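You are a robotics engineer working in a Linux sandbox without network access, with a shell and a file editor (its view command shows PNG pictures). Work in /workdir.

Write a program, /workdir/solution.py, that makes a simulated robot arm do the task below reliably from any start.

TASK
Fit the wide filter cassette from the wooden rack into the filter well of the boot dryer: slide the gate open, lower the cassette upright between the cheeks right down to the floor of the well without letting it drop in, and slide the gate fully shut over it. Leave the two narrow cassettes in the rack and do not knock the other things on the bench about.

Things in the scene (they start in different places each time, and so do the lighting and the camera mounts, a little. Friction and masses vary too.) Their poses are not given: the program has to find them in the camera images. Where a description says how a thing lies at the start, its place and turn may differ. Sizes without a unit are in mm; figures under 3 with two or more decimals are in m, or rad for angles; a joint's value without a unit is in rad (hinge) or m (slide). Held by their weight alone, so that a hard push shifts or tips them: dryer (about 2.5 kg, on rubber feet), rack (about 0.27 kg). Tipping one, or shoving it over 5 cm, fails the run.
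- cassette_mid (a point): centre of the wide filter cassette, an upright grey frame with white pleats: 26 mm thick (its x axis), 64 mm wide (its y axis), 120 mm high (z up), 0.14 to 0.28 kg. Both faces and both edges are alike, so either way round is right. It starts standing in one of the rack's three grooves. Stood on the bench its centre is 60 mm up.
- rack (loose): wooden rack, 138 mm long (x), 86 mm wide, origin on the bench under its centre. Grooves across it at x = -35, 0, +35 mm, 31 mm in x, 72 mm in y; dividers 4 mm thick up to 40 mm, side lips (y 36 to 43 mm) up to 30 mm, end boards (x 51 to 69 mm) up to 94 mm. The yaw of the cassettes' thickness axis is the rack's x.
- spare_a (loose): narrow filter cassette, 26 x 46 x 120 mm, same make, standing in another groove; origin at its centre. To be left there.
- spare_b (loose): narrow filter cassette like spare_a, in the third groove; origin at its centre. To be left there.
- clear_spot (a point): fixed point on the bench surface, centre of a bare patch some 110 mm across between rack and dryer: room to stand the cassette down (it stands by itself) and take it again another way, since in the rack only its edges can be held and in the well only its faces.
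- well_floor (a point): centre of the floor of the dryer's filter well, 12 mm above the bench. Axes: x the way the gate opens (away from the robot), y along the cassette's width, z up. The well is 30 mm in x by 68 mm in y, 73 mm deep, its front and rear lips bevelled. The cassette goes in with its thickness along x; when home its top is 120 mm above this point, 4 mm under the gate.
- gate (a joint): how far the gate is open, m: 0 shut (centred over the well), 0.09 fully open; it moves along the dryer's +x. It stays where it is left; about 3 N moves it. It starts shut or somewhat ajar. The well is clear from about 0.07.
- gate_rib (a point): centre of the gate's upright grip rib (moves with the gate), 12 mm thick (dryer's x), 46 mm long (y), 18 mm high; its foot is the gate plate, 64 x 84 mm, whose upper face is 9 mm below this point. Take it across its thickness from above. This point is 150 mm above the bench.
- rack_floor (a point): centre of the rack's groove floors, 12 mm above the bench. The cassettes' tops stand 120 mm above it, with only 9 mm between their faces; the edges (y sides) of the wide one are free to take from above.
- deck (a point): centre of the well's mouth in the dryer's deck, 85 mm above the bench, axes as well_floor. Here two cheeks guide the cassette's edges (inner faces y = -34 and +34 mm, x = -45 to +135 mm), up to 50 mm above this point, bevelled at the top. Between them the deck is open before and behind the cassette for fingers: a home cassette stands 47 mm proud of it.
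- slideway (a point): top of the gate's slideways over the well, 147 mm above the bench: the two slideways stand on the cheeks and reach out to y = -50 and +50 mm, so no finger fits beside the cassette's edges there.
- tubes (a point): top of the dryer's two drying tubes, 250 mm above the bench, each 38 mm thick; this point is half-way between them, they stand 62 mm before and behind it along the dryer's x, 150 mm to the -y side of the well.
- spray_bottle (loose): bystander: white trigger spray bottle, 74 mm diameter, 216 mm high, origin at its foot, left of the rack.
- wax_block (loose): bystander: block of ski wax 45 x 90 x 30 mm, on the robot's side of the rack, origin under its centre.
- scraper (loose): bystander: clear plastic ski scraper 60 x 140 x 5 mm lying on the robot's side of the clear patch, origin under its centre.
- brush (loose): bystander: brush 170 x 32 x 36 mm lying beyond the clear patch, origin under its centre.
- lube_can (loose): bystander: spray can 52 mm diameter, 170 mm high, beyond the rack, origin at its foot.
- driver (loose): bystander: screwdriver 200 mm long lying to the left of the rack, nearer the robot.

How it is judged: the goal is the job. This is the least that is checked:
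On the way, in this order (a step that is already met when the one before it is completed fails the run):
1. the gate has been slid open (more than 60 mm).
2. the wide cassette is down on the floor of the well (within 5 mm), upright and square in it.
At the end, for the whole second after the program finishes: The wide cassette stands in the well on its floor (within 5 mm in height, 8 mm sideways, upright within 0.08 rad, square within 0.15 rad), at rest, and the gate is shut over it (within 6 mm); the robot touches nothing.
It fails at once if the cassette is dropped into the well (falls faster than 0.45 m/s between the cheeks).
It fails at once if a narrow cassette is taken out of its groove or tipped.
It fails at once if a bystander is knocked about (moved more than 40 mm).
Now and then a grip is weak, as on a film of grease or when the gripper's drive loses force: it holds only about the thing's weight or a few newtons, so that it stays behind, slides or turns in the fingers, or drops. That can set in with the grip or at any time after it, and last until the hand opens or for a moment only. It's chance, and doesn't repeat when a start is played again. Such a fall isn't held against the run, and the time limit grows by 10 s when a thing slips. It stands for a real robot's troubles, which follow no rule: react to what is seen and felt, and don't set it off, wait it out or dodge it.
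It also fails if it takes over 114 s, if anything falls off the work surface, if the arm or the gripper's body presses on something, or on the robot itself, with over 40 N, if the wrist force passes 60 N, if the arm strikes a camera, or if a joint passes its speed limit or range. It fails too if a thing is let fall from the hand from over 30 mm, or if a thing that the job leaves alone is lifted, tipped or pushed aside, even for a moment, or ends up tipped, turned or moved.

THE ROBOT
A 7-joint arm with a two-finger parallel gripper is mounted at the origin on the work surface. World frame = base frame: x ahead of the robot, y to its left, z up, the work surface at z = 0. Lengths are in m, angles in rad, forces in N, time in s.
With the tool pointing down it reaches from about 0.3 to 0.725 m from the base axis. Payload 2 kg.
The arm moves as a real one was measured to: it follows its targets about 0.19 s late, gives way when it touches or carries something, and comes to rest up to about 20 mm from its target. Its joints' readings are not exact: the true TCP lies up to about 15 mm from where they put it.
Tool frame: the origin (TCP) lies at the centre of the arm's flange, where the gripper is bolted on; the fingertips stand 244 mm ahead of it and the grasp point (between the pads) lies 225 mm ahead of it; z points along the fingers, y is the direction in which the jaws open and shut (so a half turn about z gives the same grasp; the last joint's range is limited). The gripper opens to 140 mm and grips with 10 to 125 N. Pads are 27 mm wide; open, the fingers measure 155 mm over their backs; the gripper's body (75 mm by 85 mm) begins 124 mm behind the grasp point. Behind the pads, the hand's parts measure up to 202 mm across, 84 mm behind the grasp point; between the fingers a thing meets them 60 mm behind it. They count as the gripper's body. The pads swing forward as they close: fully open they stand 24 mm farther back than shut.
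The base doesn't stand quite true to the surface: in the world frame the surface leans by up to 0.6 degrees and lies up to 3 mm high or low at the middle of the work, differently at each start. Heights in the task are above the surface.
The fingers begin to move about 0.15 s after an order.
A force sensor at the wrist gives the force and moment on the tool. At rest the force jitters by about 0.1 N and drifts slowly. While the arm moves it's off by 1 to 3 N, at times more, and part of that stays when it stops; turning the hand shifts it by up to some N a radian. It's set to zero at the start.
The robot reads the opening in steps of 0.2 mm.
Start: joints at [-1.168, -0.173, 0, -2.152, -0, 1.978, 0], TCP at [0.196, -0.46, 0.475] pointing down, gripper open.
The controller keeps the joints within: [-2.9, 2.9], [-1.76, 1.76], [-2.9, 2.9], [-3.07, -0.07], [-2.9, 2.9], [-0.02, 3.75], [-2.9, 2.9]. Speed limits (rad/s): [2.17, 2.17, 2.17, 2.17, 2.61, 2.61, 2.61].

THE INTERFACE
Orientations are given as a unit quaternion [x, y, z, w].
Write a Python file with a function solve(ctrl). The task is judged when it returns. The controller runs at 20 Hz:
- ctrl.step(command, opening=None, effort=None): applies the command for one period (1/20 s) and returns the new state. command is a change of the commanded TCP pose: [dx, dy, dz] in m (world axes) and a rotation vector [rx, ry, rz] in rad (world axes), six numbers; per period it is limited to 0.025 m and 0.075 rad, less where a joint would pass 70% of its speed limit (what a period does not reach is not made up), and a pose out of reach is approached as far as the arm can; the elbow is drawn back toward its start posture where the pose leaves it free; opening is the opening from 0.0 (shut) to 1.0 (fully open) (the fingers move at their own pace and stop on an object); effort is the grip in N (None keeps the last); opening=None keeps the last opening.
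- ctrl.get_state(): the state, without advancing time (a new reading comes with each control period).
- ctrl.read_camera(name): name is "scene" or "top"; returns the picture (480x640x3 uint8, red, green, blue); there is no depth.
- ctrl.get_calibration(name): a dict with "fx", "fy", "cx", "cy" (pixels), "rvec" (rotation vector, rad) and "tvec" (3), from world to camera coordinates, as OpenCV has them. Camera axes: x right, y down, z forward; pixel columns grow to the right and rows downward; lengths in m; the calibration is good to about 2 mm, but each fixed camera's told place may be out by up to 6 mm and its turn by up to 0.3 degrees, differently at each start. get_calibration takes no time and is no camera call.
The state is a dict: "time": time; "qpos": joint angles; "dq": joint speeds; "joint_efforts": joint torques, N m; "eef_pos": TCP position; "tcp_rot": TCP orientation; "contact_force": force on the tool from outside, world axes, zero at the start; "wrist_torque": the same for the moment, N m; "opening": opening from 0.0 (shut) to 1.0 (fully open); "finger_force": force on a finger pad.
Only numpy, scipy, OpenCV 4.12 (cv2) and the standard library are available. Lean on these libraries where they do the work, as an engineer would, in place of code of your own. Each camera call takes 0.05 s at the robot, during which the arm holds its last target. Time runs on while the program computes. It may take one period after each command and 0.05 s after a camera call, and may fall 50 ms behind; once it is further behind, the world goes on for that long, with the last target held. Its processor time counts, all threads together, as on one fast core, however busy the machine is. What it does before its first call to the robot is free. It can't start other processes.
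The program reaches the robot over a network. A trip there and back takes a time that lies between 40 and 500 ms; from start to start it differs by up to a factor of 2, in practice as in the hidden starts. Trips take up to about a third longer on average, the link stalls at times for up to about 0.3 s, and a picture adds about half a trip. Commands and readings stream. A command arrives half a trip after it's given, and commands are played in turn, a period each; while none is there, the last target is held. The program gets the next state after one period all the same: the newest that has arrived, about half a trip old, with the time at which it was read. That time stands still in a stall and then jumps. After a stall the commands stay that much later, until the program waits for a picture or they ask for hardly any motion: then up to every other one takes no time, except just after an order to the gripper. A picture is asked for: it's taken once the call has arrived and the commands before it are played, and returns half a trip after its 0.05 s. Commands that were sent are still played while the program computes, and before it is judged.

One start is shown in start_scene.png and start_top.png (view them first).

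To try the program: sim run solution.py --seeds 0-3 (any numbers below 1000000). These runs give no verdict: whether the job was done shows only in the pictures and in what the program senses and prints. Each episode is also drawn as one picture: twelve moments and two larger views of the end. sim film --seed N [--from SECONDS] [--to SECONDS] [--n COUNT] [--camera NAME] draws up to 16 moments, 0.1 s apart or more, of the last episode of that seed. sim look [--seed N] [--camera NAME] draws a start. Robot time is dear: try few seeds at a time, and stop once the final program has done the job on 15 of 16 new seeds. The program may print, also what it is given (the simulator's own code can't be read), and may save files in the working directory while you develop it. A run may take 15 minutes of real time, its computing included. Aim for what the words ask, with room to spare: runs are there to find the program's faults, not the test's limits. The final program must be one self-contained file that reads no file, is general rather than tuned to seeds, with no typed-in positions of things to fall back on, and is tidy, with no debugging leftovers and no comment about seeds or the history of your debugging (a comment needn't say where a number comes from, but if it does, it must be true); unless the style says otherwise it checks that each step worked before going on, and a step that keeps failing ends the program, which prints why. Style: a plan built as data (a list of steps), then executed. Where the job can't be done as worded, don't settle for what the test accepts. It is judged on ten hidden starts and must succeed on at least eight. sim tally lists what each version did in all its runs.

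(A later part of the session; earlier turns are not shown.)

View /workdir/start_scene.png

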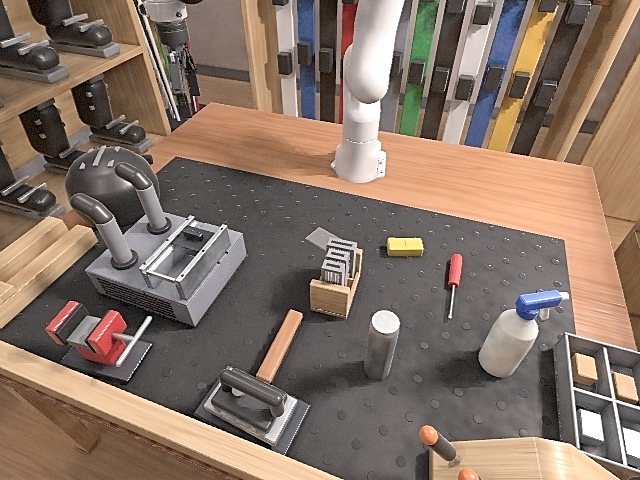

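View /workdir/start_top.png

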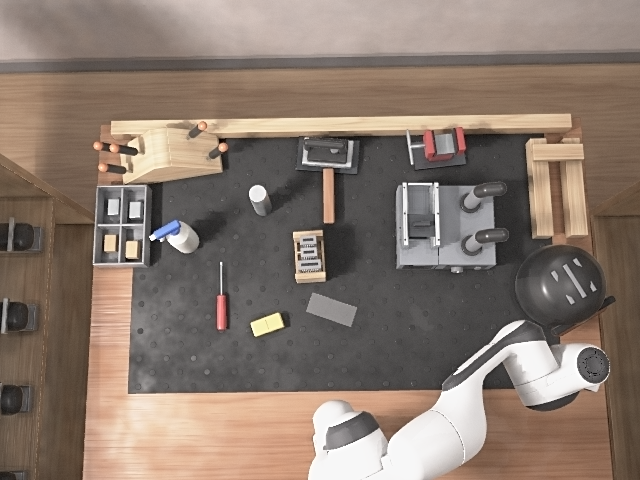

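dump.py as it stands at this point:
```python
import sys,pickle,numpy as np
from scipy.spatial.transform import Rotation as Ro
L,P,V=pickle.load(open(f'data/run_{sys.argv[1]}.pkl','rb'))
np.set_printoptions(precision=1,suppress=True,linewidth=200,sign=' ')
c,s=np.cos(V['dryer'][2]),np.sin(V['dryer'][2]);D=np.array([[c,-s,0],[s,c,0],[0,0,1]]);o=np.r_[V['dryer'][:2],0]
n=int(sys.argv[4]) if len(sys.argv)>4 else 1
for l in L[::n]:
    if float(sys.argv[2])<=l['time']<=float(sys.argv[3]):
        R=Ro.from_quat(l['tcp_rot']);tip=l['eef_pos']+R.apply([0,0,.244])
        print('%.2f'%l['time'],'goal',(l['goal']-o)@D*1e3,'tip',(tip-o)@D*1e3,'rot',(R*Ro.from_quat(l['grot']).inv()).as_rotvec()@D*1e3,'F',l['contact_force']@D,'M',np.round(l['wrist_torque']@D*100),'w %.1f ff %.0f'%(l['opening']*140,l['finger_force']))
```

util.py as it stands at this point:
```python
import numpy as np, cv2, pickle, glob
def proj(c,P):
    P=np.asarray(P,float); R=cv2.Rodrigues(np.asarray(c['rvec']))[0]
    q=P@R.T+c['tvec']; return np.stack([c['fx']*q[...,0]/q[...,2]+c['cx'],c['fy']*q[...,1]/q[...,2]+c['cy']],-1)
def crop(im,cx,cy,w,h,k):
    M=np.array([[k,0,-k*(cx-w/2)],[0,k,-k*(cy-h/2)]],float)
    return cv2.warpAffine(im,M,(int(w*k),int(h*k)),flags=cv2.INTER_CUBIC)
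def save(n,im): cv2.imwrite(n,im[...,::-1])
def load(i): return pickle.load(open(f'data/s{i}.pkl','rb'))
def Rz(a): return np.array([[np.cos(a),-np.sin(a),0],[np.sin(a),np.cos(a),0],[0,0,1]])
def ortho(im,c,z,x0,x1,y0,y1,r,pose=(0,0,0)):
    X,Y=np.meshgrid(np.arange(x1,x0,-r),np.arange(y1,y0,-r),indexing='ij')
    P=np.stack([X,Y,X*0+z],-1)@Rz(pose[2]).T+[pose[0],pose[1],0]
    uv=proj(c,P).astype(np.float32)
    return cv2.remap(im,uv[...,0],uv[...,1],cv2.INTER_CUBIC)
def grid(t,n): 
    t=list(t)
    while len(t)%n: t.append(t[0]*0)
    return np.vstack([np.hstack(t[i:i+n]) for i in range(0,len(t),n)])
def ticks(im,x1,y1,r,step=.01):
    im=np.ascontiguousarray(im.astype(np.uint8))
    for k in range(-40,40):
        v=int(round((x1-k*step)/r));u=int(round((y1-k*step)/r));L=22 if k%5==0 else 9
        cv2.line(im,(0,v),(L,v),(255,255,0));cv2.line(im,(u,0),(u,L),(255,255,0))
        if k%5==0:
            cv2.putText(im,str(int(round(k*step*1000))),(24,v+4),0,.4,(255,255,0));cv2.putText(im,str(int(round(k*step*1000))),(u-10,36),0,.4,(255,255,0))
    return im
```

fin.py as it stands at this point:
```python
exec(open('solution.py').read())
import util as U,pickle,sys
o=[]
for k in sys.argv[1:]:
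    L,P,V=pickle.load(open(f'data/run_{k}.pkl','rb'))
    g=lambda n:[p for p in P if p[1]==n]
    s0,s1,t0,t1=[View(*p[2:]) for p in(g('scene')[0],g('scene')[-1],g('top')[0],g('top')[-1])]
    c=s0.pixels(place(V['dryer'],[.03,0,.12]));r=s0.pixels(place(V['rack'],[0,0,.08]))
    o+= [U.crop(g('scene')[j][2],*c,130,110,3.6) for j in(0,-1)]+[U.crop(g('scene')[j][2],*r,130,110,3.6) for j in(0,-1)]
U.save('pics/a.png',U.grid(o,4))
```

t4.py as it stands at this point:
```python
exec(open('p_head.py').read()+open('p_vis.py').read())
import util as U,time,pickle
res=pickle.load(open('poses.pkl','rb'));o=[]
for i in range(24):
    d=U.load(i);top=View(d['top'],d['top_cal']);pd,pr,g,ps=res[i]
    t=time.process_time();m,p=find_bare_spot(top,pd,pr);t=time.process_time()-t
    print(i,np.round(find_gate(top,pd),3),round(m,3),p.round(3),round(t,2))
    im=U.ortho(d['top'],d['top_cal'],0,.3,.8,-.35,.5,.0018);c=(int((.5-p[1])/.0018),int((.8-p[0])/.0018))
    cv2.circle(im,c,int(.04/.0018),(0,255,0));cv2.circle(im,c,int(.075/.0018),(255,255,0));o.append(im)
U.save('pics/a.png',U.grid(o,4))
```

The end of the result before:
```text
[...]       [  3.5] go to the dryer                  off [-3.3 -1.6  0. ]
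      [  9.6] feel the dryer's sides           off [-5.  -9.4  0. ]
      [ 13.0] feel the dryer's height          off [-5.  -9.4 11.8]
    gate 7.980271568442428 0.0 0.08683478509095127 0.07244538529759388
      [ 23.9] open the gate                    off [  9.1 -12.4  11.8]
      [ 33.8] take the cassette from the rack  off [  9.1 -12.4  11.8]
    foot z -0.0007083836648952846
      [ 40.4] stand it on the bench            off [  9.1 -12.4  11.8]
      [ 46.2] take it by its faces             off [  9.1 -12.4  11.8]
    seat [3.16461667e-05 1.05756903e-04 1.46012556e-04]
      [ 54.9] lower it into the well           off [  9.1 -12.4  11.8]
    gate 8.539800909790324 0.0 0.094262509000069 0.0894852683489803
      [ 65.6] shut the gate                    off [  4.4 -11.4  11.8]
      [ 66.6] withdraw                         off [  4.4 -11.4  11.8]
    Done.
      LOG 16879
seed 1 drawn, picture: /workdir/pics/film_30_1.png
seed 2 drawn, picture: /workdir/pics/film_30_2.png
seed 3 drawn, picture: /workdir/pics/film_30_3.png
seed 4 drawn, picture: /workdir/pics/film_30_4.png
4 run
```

```bash
cd /workdir; python3 plot.py 99893; python3 dump.py 16879 19.5 23.5 2; cat > grasp.py <<'E'
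exec(open('solution.py').read())
import util as U,pickle,sys
o=[]
for k in sys.argv[1:]:
    L,P,V=pickle.load(open(f'data/run_{k}.pkl','rb'))
    S=[p for p in P if p[1]=='scene']
    for p in S[1:-1][:5]:
        l=L[p[0]-1];tip=l['eef_pos']+Rotation.from_quat(l['tcp_rot']).apply([0,0,.244])
        o.append(U.crop(p[2],*View(*p[2:]).pixels(tip-V['offset']-[0,0,.015]),76,90,5))
U.save('pics/a.png',U.grid(o,5))
E
python3 grasp.py 47153 80662 99893 16879
```

View /workdir/pics/plot.png

View /workdir/pics/a.png

```text
19.53 goal [ 62.3 -10.2 156.8] tip [ 40.   -9.4 156.8] rot [ 8.6 -3.6 -8.9] F [-2.7  0.6  1. ] M [-12.  85. -23.] w 9.1 ff 49
19.63 goal [ 66.6 -10.2 156.8] tip [ 42.9  -9.4 156.8] rot [ 7.5 -3.7 -9.9] F [-2.9  0.2  0.6] M [-17.  87. -19.] w 9.1 ff 49
19.70 goal [ 69.1 -10.2 156.8] tip [ 44.8  -9.4 156.8] rot [  7.   -3.5 -10.3] F [-3.1 -0.3  0.1] M [-18.  89. -17.] w 9.1 ff 49
19.83 goal [ 72.8 -10.2 156.8] tip [ 50.1  -9.5 156.9] rot [  6.7  -3.5 -10.5] F [-3.4 -0.1  0.5] M [-19.  93. -16.] w 9.1 ff 49
19.89 goal [ 77.2 -10.2 156.8] tip [ 53.1  -9.5 156.9] rot [  6.7  -3.5 -10.6] F [-3.2  0.2  0.6] M [-19.  93. -17.] w 9.1 ff 49
20.00 goal [ 80.7 -10.2 156.8] tip [ 58.9  -9.6 156.9] rot [  6.9  -3.5 -10.6] F [-2.7 -0.2  0.3] M [-25.  91. -17.] w 9.1 ff 49
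20.13 goal [ 69.4 -10.2 156.8] tip [ 65.5  -9.6 156.9] rot [  7.1  -3.5 -10.5] F [-2.8  0.2  0.6] M [-27.  88. -19.] w 9.1 ff 49
20.23 goal [ 72.4 -10.2 156.8] tip [ 69.   -9.6 156.9] rot [  7.4  -3.6 -10.3] F [-2.5  0.2  0.6] M [-27.  87. -21.] w 9.1 ff 49
20.32 goal [ 75.4 -10.2 156.8] tip [ 72.2  -9.7 157. ] rot [ 7.5 -3.6 -9.9] F [-2.8 -0.5  0.6] M [-31.  89. -23.] w 9.1 ff 49
20.42 goal [ 78.4 -10.2 156.8] tip [ 75.9  -9.7 157. ] rot [ 7.7 -3.6 -9.6] F [-2.8  0.   0.4] M [-32.  89. -25.] w 9.1 ff 49
20.49 goal [ 81.4 -10.2 156.8] tip [ 78.   -9.7 156.9] rot [ 7.9 -3.7 -9.5] F [-1.2  0.3  2.6] M [-23.  56. -23.] w 9.1 ff 49
20.62 goal [ 84.4 -10.2 156.8] tip [ 78.   -9.7 156.9] rot [ 7.9 -3.7 -9.4] F [-1.9 -0.1  1.1] M [-35.  60. -25.] w 9.1 ff 49
20.73 goal [ 87.  -10.2 156.8] tip [ 78.   -9.7 157. ] rot [ 7.9 -3.8 -9.3] F [-2.1  0.   0.5] M [-35.  63. -25.] w 9.1 ff 49
20.82 goal [ 87.1 -10.2 156.8] tip [ 78.3  -9.7 157. ] rot [ 7.8 -3.9 -9.1] F [-2.8 -0.1  0.8] M [-37.  87. -27.] w 9.1 ff 49
20.92 goal [ 87.6 -10.2 156.8] tip [ 79.3  -9.7 157. ] rot [ 7.7 -4.  -8.9] F [-3.3 -0.3  0.4] M [-37.  91. -27.] w 9.1 ff 49
21.02 goal [ 89.4 -10.2 156.8] tip [ 81.3  -9.7 157. ] rot [ 7.8 -4.  -8.7] F [-3.4 -0.2  0.4] M [-38.  92. -27.] w 9.1 ff 49
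21.12 goal [ 91.8 -10.2 156.8] tip [ 84.3  -9.7 157. ] rot [ 7.9 -4.  -8.5] F [-3.7 -0.2  0.8] M [-39.  91. -28.] w 9.1 ff 49
21.23 goal [ 94.7 -10.2 156.8] tip [ 87.1  -9.8 157. ] rot [ 8.1 -4.1 -8.4] F [-2.8 -0.4  1.2] M [-40.  86. -27.] w 9.1 ff 49
21.32 goal [ 96.9 -10.2 156.8] tip [ 88.7  -9.8 157. ] rot [ 8.2 -4.2 -8.3] F [-2.6 -0.5  1. ] M [-40.  85. -29.] w 9.1 ff 49
21.42 goal [ 98.1 -10.2 156.8] tip [ 89.7  -9.8 157. ] rot [ 8.2 -4.1 -8.2] F [-2.9 -0.2  0.7] M [-39.  86. -30.] w 9.1 ff 49
21.52 goal [ 99.4 -10.2 156.8] tip [ 90.9  -9.8 157. ] rot [ 8.3 -4.1 -8.1] F [-3.2 -0.1  0.5] M [-40.  87. -30.] w 9.1 ff 49
21.62 goal [100.7 -10.2 156.8] tip [ 92.6  -9.8 157. ] rot [ 8.  -4.1 -8.4] F [-3.  -0.1  0.8] M [-40.  88. -26.] w 9.1 ff 49
21.73 goal [102.9 -10.2 156.8] tip [ 95.2  -9.8 157.1] rot [ 7.4 -4.1 -9.3] F [-2.9 -0.4  0.6] M [-42.  87. -22.] w 9.1 ff 49
21.82 goal [105.4 -10.2 156.8] tip [ 97.4  -9.8 157.1] rot [ 7.  -4.2 -9.9] F [-2.8 -0.3  1. ] M [-41.  86. -20.] w 9.1 ff 49
21.93 goal [107.6 -10.2 156.8] tip [ 99.5  -9.9 157.1] rot [  6.8  -4.2 -10.2] F [-2.9 -0.6  1.3] M [-42.  86. -18.] w 9.1 ff 49
22.02 goal [109.3 -10.2 156.8] tip [100.7  -9.9 157.1] rot [  6.7  -4.2 -10.2] F [-2.5  0.3  1. ] M [-41.  85. -18.] w 9.1 ff 49
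22.13 goal [110.3 -10.2 156.8] tip [101.4  -9.9 157.1] rot [  6.8  -1.7 -10.2] F [-4.2 -0.3  1.4] M [-39. 122. -19.] w 9.1 ff 49
22.23 goal [110.4 -10.2 156.8] tip [101.4  -9.9 157.1] rot [  6.9   1.6 -10.2] F [-4.8 -0.2  1.5] M [-40. 144. -19.] w 9.1 ff 49
22.33 goal [110.4 -10.2 156.8] tip [101.5  -9.9 157.1] rot [  7.    5.2 -10.2] F [-5.8 -0.2  1.6] M [-40. 166. -17.] w 9.1 ff 49
22.40 goal [110.5 -10.2 156.8] tip [101.5 -10.  157.1] rot [  7.1   7.6 -10.3] F [-6.3 -0.   2.1] M [-39. 179. -17.] w 9.1 ff 49
22.51 goal [103.5 -10.  157.1] tip [101.5 -10.  157.1] rot [  7.2  11.2 -10.3] F [-7.1 -0.1  2.3] M [-39. 196. -16.] w 9.1 ff 49
22.62 goal [103.5 -10.  157.1] tip [101.5 -10.  157.1] rot [  7.3  13.9 -10.3] F [-7.5 -0.2  2.4] M [-38. 202. -16.] w 9.1 ff 49
22.70 goal [103.5 -10.  157.1] tip [101.6 -10.  157.1] rot [  7.3  14.2 -10.3] F [-8.6 -0.   3. ] M [-37. 236. -16.] w 9.1 ff 50
22.83 goal [103.5 -10.  157.1] tip [101.6 -10.  157.1] rot [  7.3  14.2 -10.3] F [-8.5 -0.2  2.9] M [-37. 238. -16.] w 9.1 ff 50
22.93 goal [103.5 -10.  157.1] tip [101.1 -10.  157. ] rot [  7.2  14.6 -10.2] F [-3.  -0.5  1.5] M [-41.  52. -19.] w 9.1 ff 49
23.03 goal [103.5 -10.  157.1] tip [101.1 -10.  157. ] rot [  6.9  11.4 -10. ] F [-2.5 -0.2  2. ] M [-41.  43. -20.] w 9.1 ff 49
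23.13 goal [103.5 -10.  157.1] tip [101.1  -9.9 157. ] rot [ 6.8  7.9 -9.9] F [-2.1 -0.3  1.9] M [-42.  31. -21.] w 9.1 ff 49
23.23 goal [103.5 -10.  157.1] tip [101.   -9.9 156.9] rot [ 6.7  5.9 -9.8] F [-0.4 -0.4 -3.2] M [-43. -24. -11.] w 11.4 ff 13
23.33 goal [103.5 -10.  157.1] tip [101.6  -8.7 155.8] rot [ 6.6  2.8 -7.4] F [-0.2  0.7  0.1] M [ 4. -7.  0.] w 33.5 ff 0
23.43 goal [103.5 -10.  160.9] tip [102.1  -7.2 155.8] rot [ 6.5  1.3 -4.6] F [-0.3  0.9  0.3] M [10. -7. -0.] w 34.0 ff 0
```

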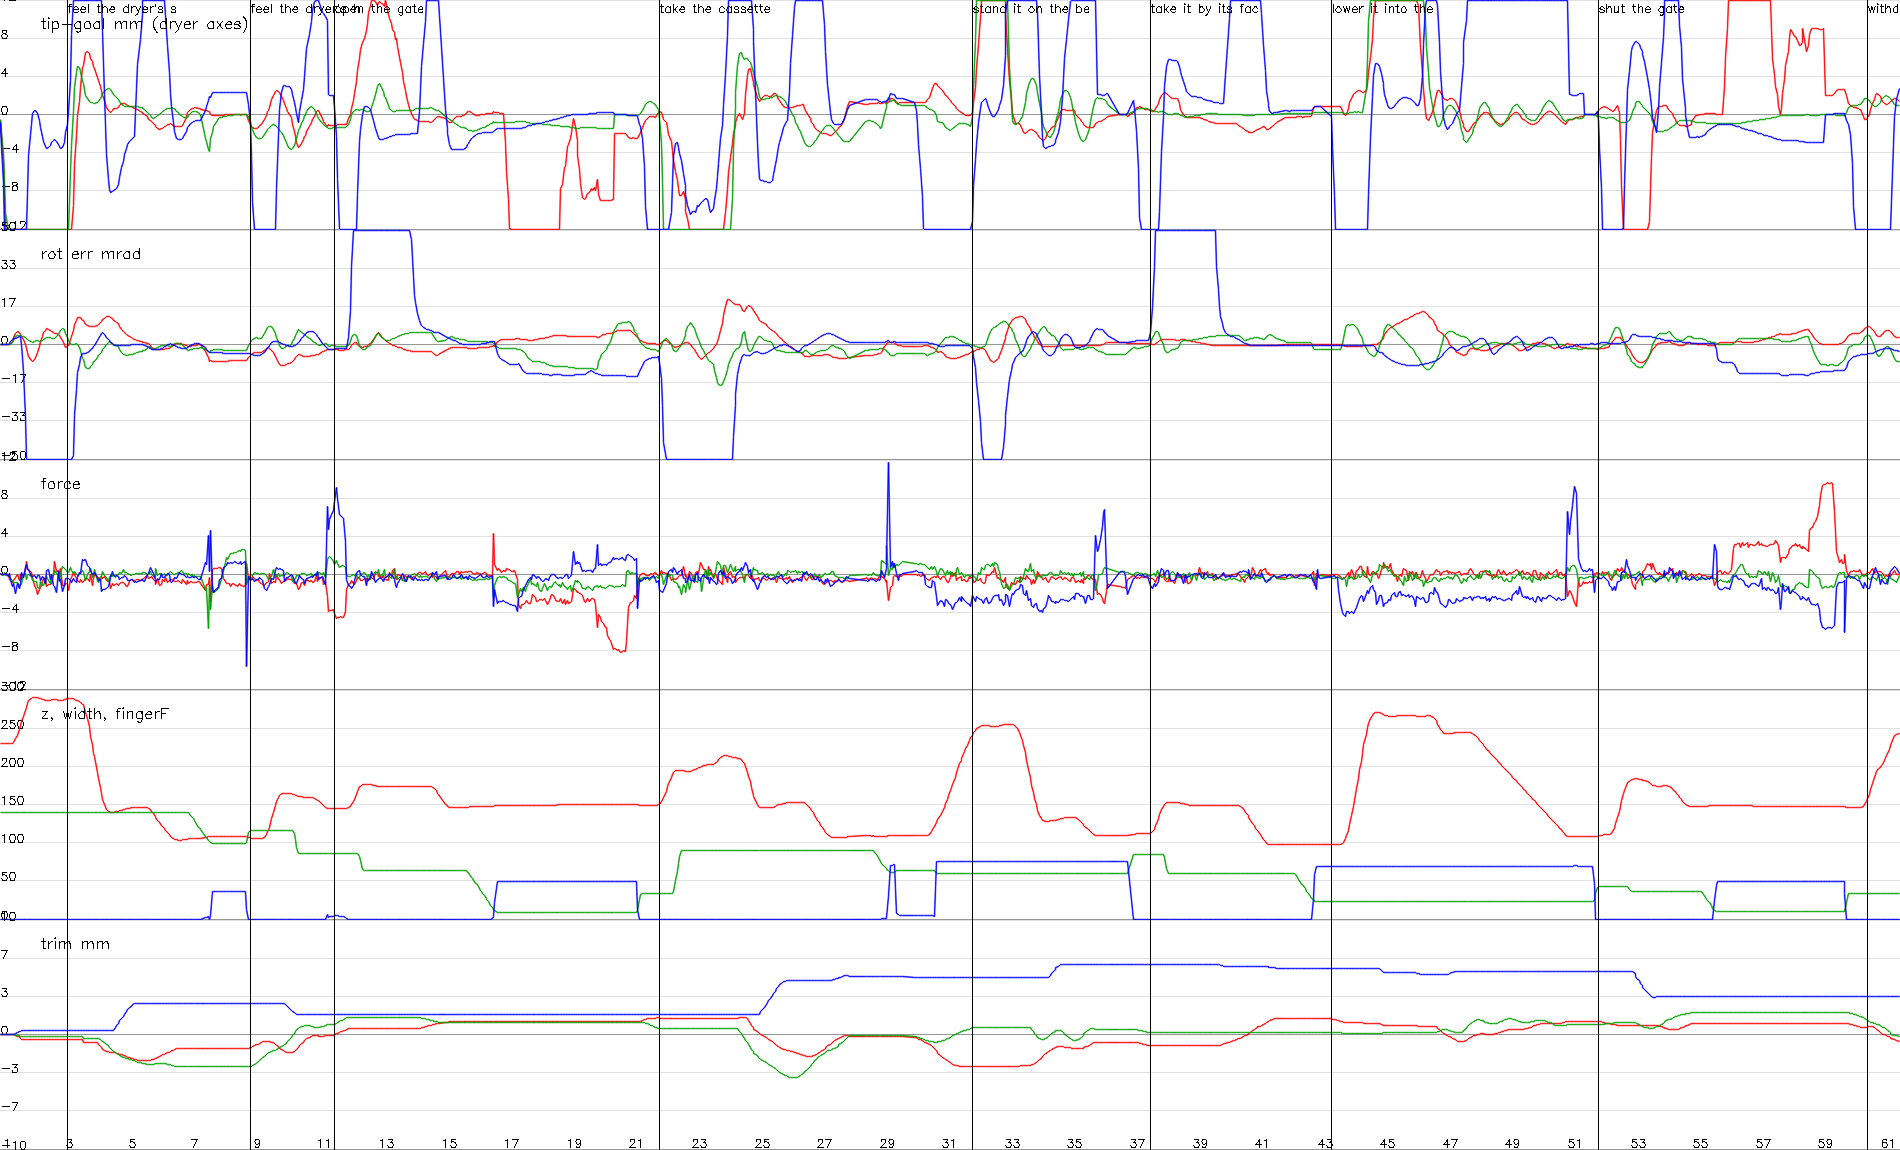

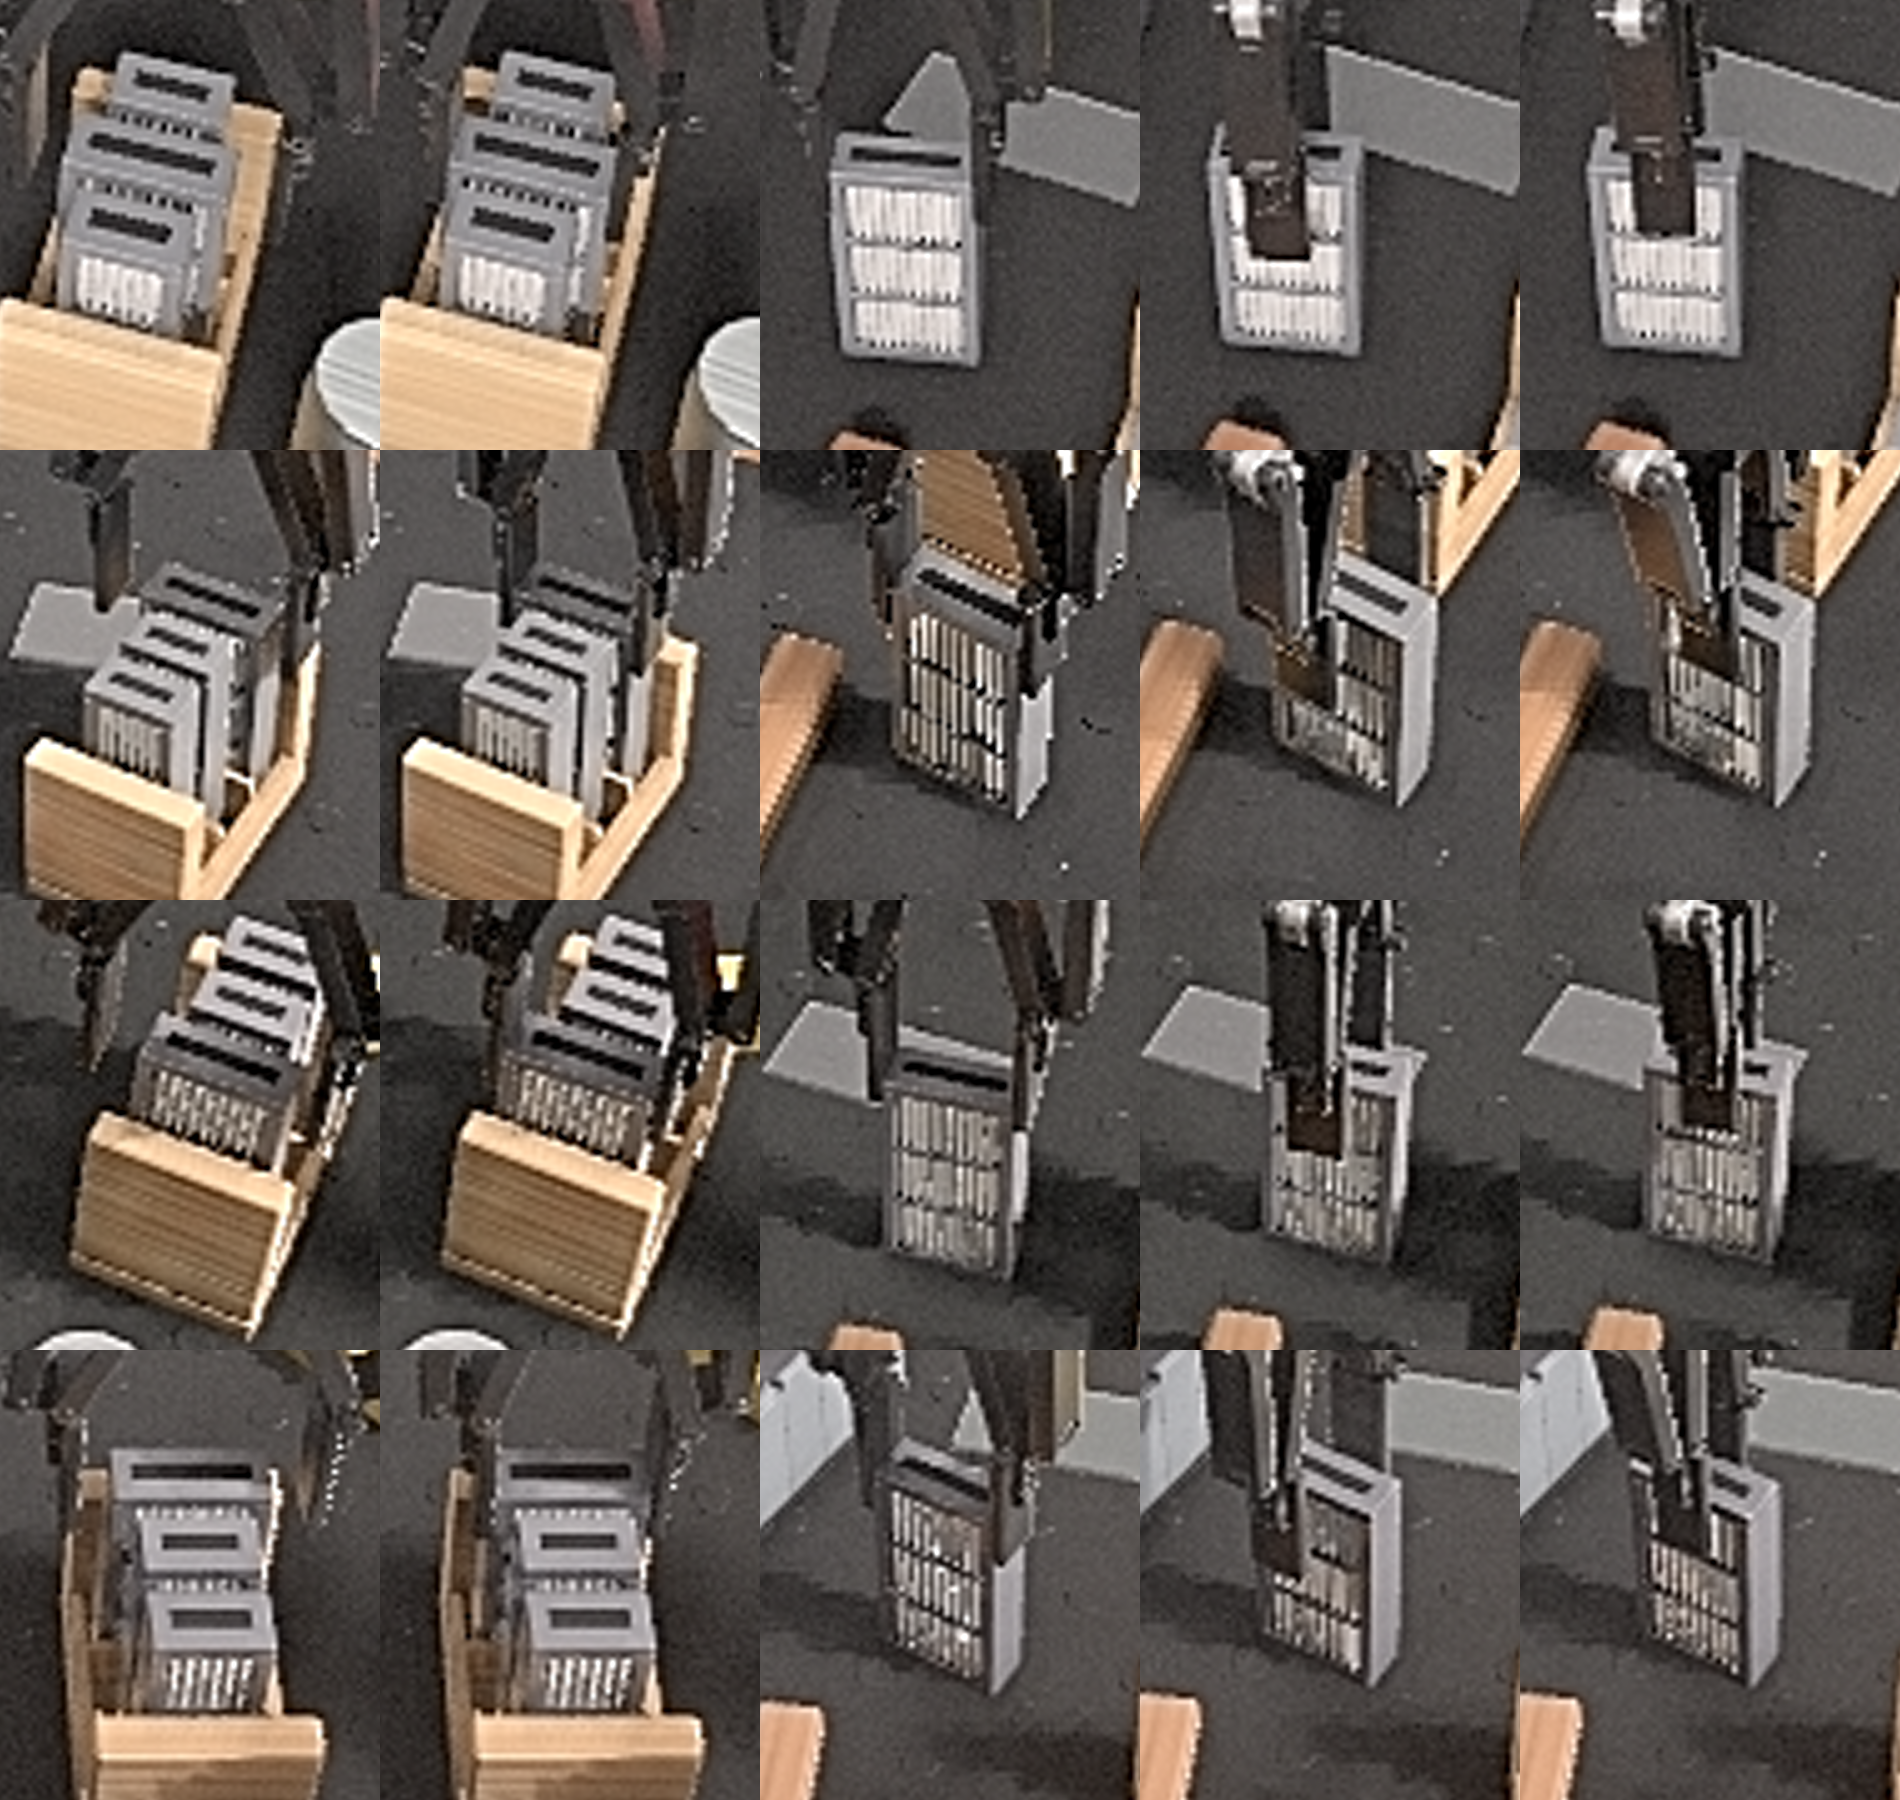

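```bash
cd /workdir; cat > t5.py <<'E'
exec(open('p_head.py').read()+open('p_vis.py').read())
import util as U,time,pickle
res=pickle.load(open('poses.pkl','rb'));o=[]
m=[patch((-.034,.034,-.034,.034),.170,lambda p:np.hypot(p[:,0],p[:,1])-.026,.002)]
for i in range(24):
    d=U.load(i);top=View(d['top'],d['top_cal']);pd,pr,g,ps=res[i]
    c=candidates(top,m,(.55,.85,.1,.45),[0],.003,6)
    s,p=best_fit([refine(top,m,x) for x in c])
    l=turn(pr[2]).T@np.r_[p[:2]-pr[:2],0]
    print(i,round(s,2),p[:2].round(3),'local',(l[:2]*1e3).round(),g)
E
python3 t5.py; python3 - <<'E'
import sys;sys.path.insert(0,'/workdir')
from util import *
import os;os.chdir('/workdir')
from scipy.spatial.transform import Rotation as Ro
exec(open('solution.py').read())
o=[]
for k in (16879,99893):
  L,P,V=pickle.load(open(f'data/run_{k}.pkl','rb'))
  p=[p for p in P if p[1]=='scene'][1];l=L[p[0]-1];R=Ro.from_quat(l['tcp_rot']);tip=l['eef_pos']+R.apply([0,0,.244])-V['offset']*[1,1,1]
  Y,Z=np.meshgrid(np.arange(.12,-.12,-.0003),np.arange(.2,-.03,-.0003))
  v=View(*p[2:]);o.append(ticks(np.clip(v.plan_view(tip+R.apply([0,1,0])*Y[...,None]+UP*Z[...,None],v.rgb)*1.8,0,255),.2,.12,.0003))
save('pics/a.png',np.hstack(o))
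E
```

View /workdir/pics/a.png

```text
0 0.96 [0.72  0.302] local [ 197. -125.] -0.035
1 0.95 [0.702 0.291] local [98. 97.] 0.0
2 0.95 [0.745 0.275] local [240. 224.] -0.035
3 0.95 [0.737 0.214] local [229.  17.] 0.035
4 0.94 [0.683 0.379] local [106. 107.] -0.035
5 0.95 [0.69 0.32] local [261.  96.] 0.035
6 0.94 [0.749 0.285] local [107.  88.] 0.0
7 0.95 [0.728 0.261] local [140. -40.] 0.0
8 0.95 [0.725 0.234] local [166. 141.] -0.035
9 0.94 [0.681 0.29 ] local [ 8. 97.] 0.0
10 0.94 [0.725 0.312] local [251.  96.] 0.035
11 0.94 [0.656 0.27 ] local [ 124. -114.] -0.035
12 0.96 [0.734 0.287] local [ 182. -112.] -0.035
13 0.96 [0.676 0.307] local [140. -18.] 0.0
14 0.93 [0.741 0.292] local [46. 89.] -0.035
15 0.95 [0.712 0.297] local [ 184. -158.] 0.0
16 0.9 [0.797 0.304] local [154.  32.] -0.035
17 0.95 [0.716 0.307] local [177.   2.] 0.0
18 0.95 [0.69  0.275] local [170. 229.] -0.035
19 0.95 [0.723 0.282] local [ 63. 105.] -0.035
20 0.94 [0.7   0.241] local [ 84. 110.] 0.0
21 0.94 [0.729 0.251] local [128. 105.] 0.035
22 0.95 [0.754 0.27 ] local [271. -93.] -0.035
23 0.96 [0.693 0.307] local [215. 106.] 0.035
```

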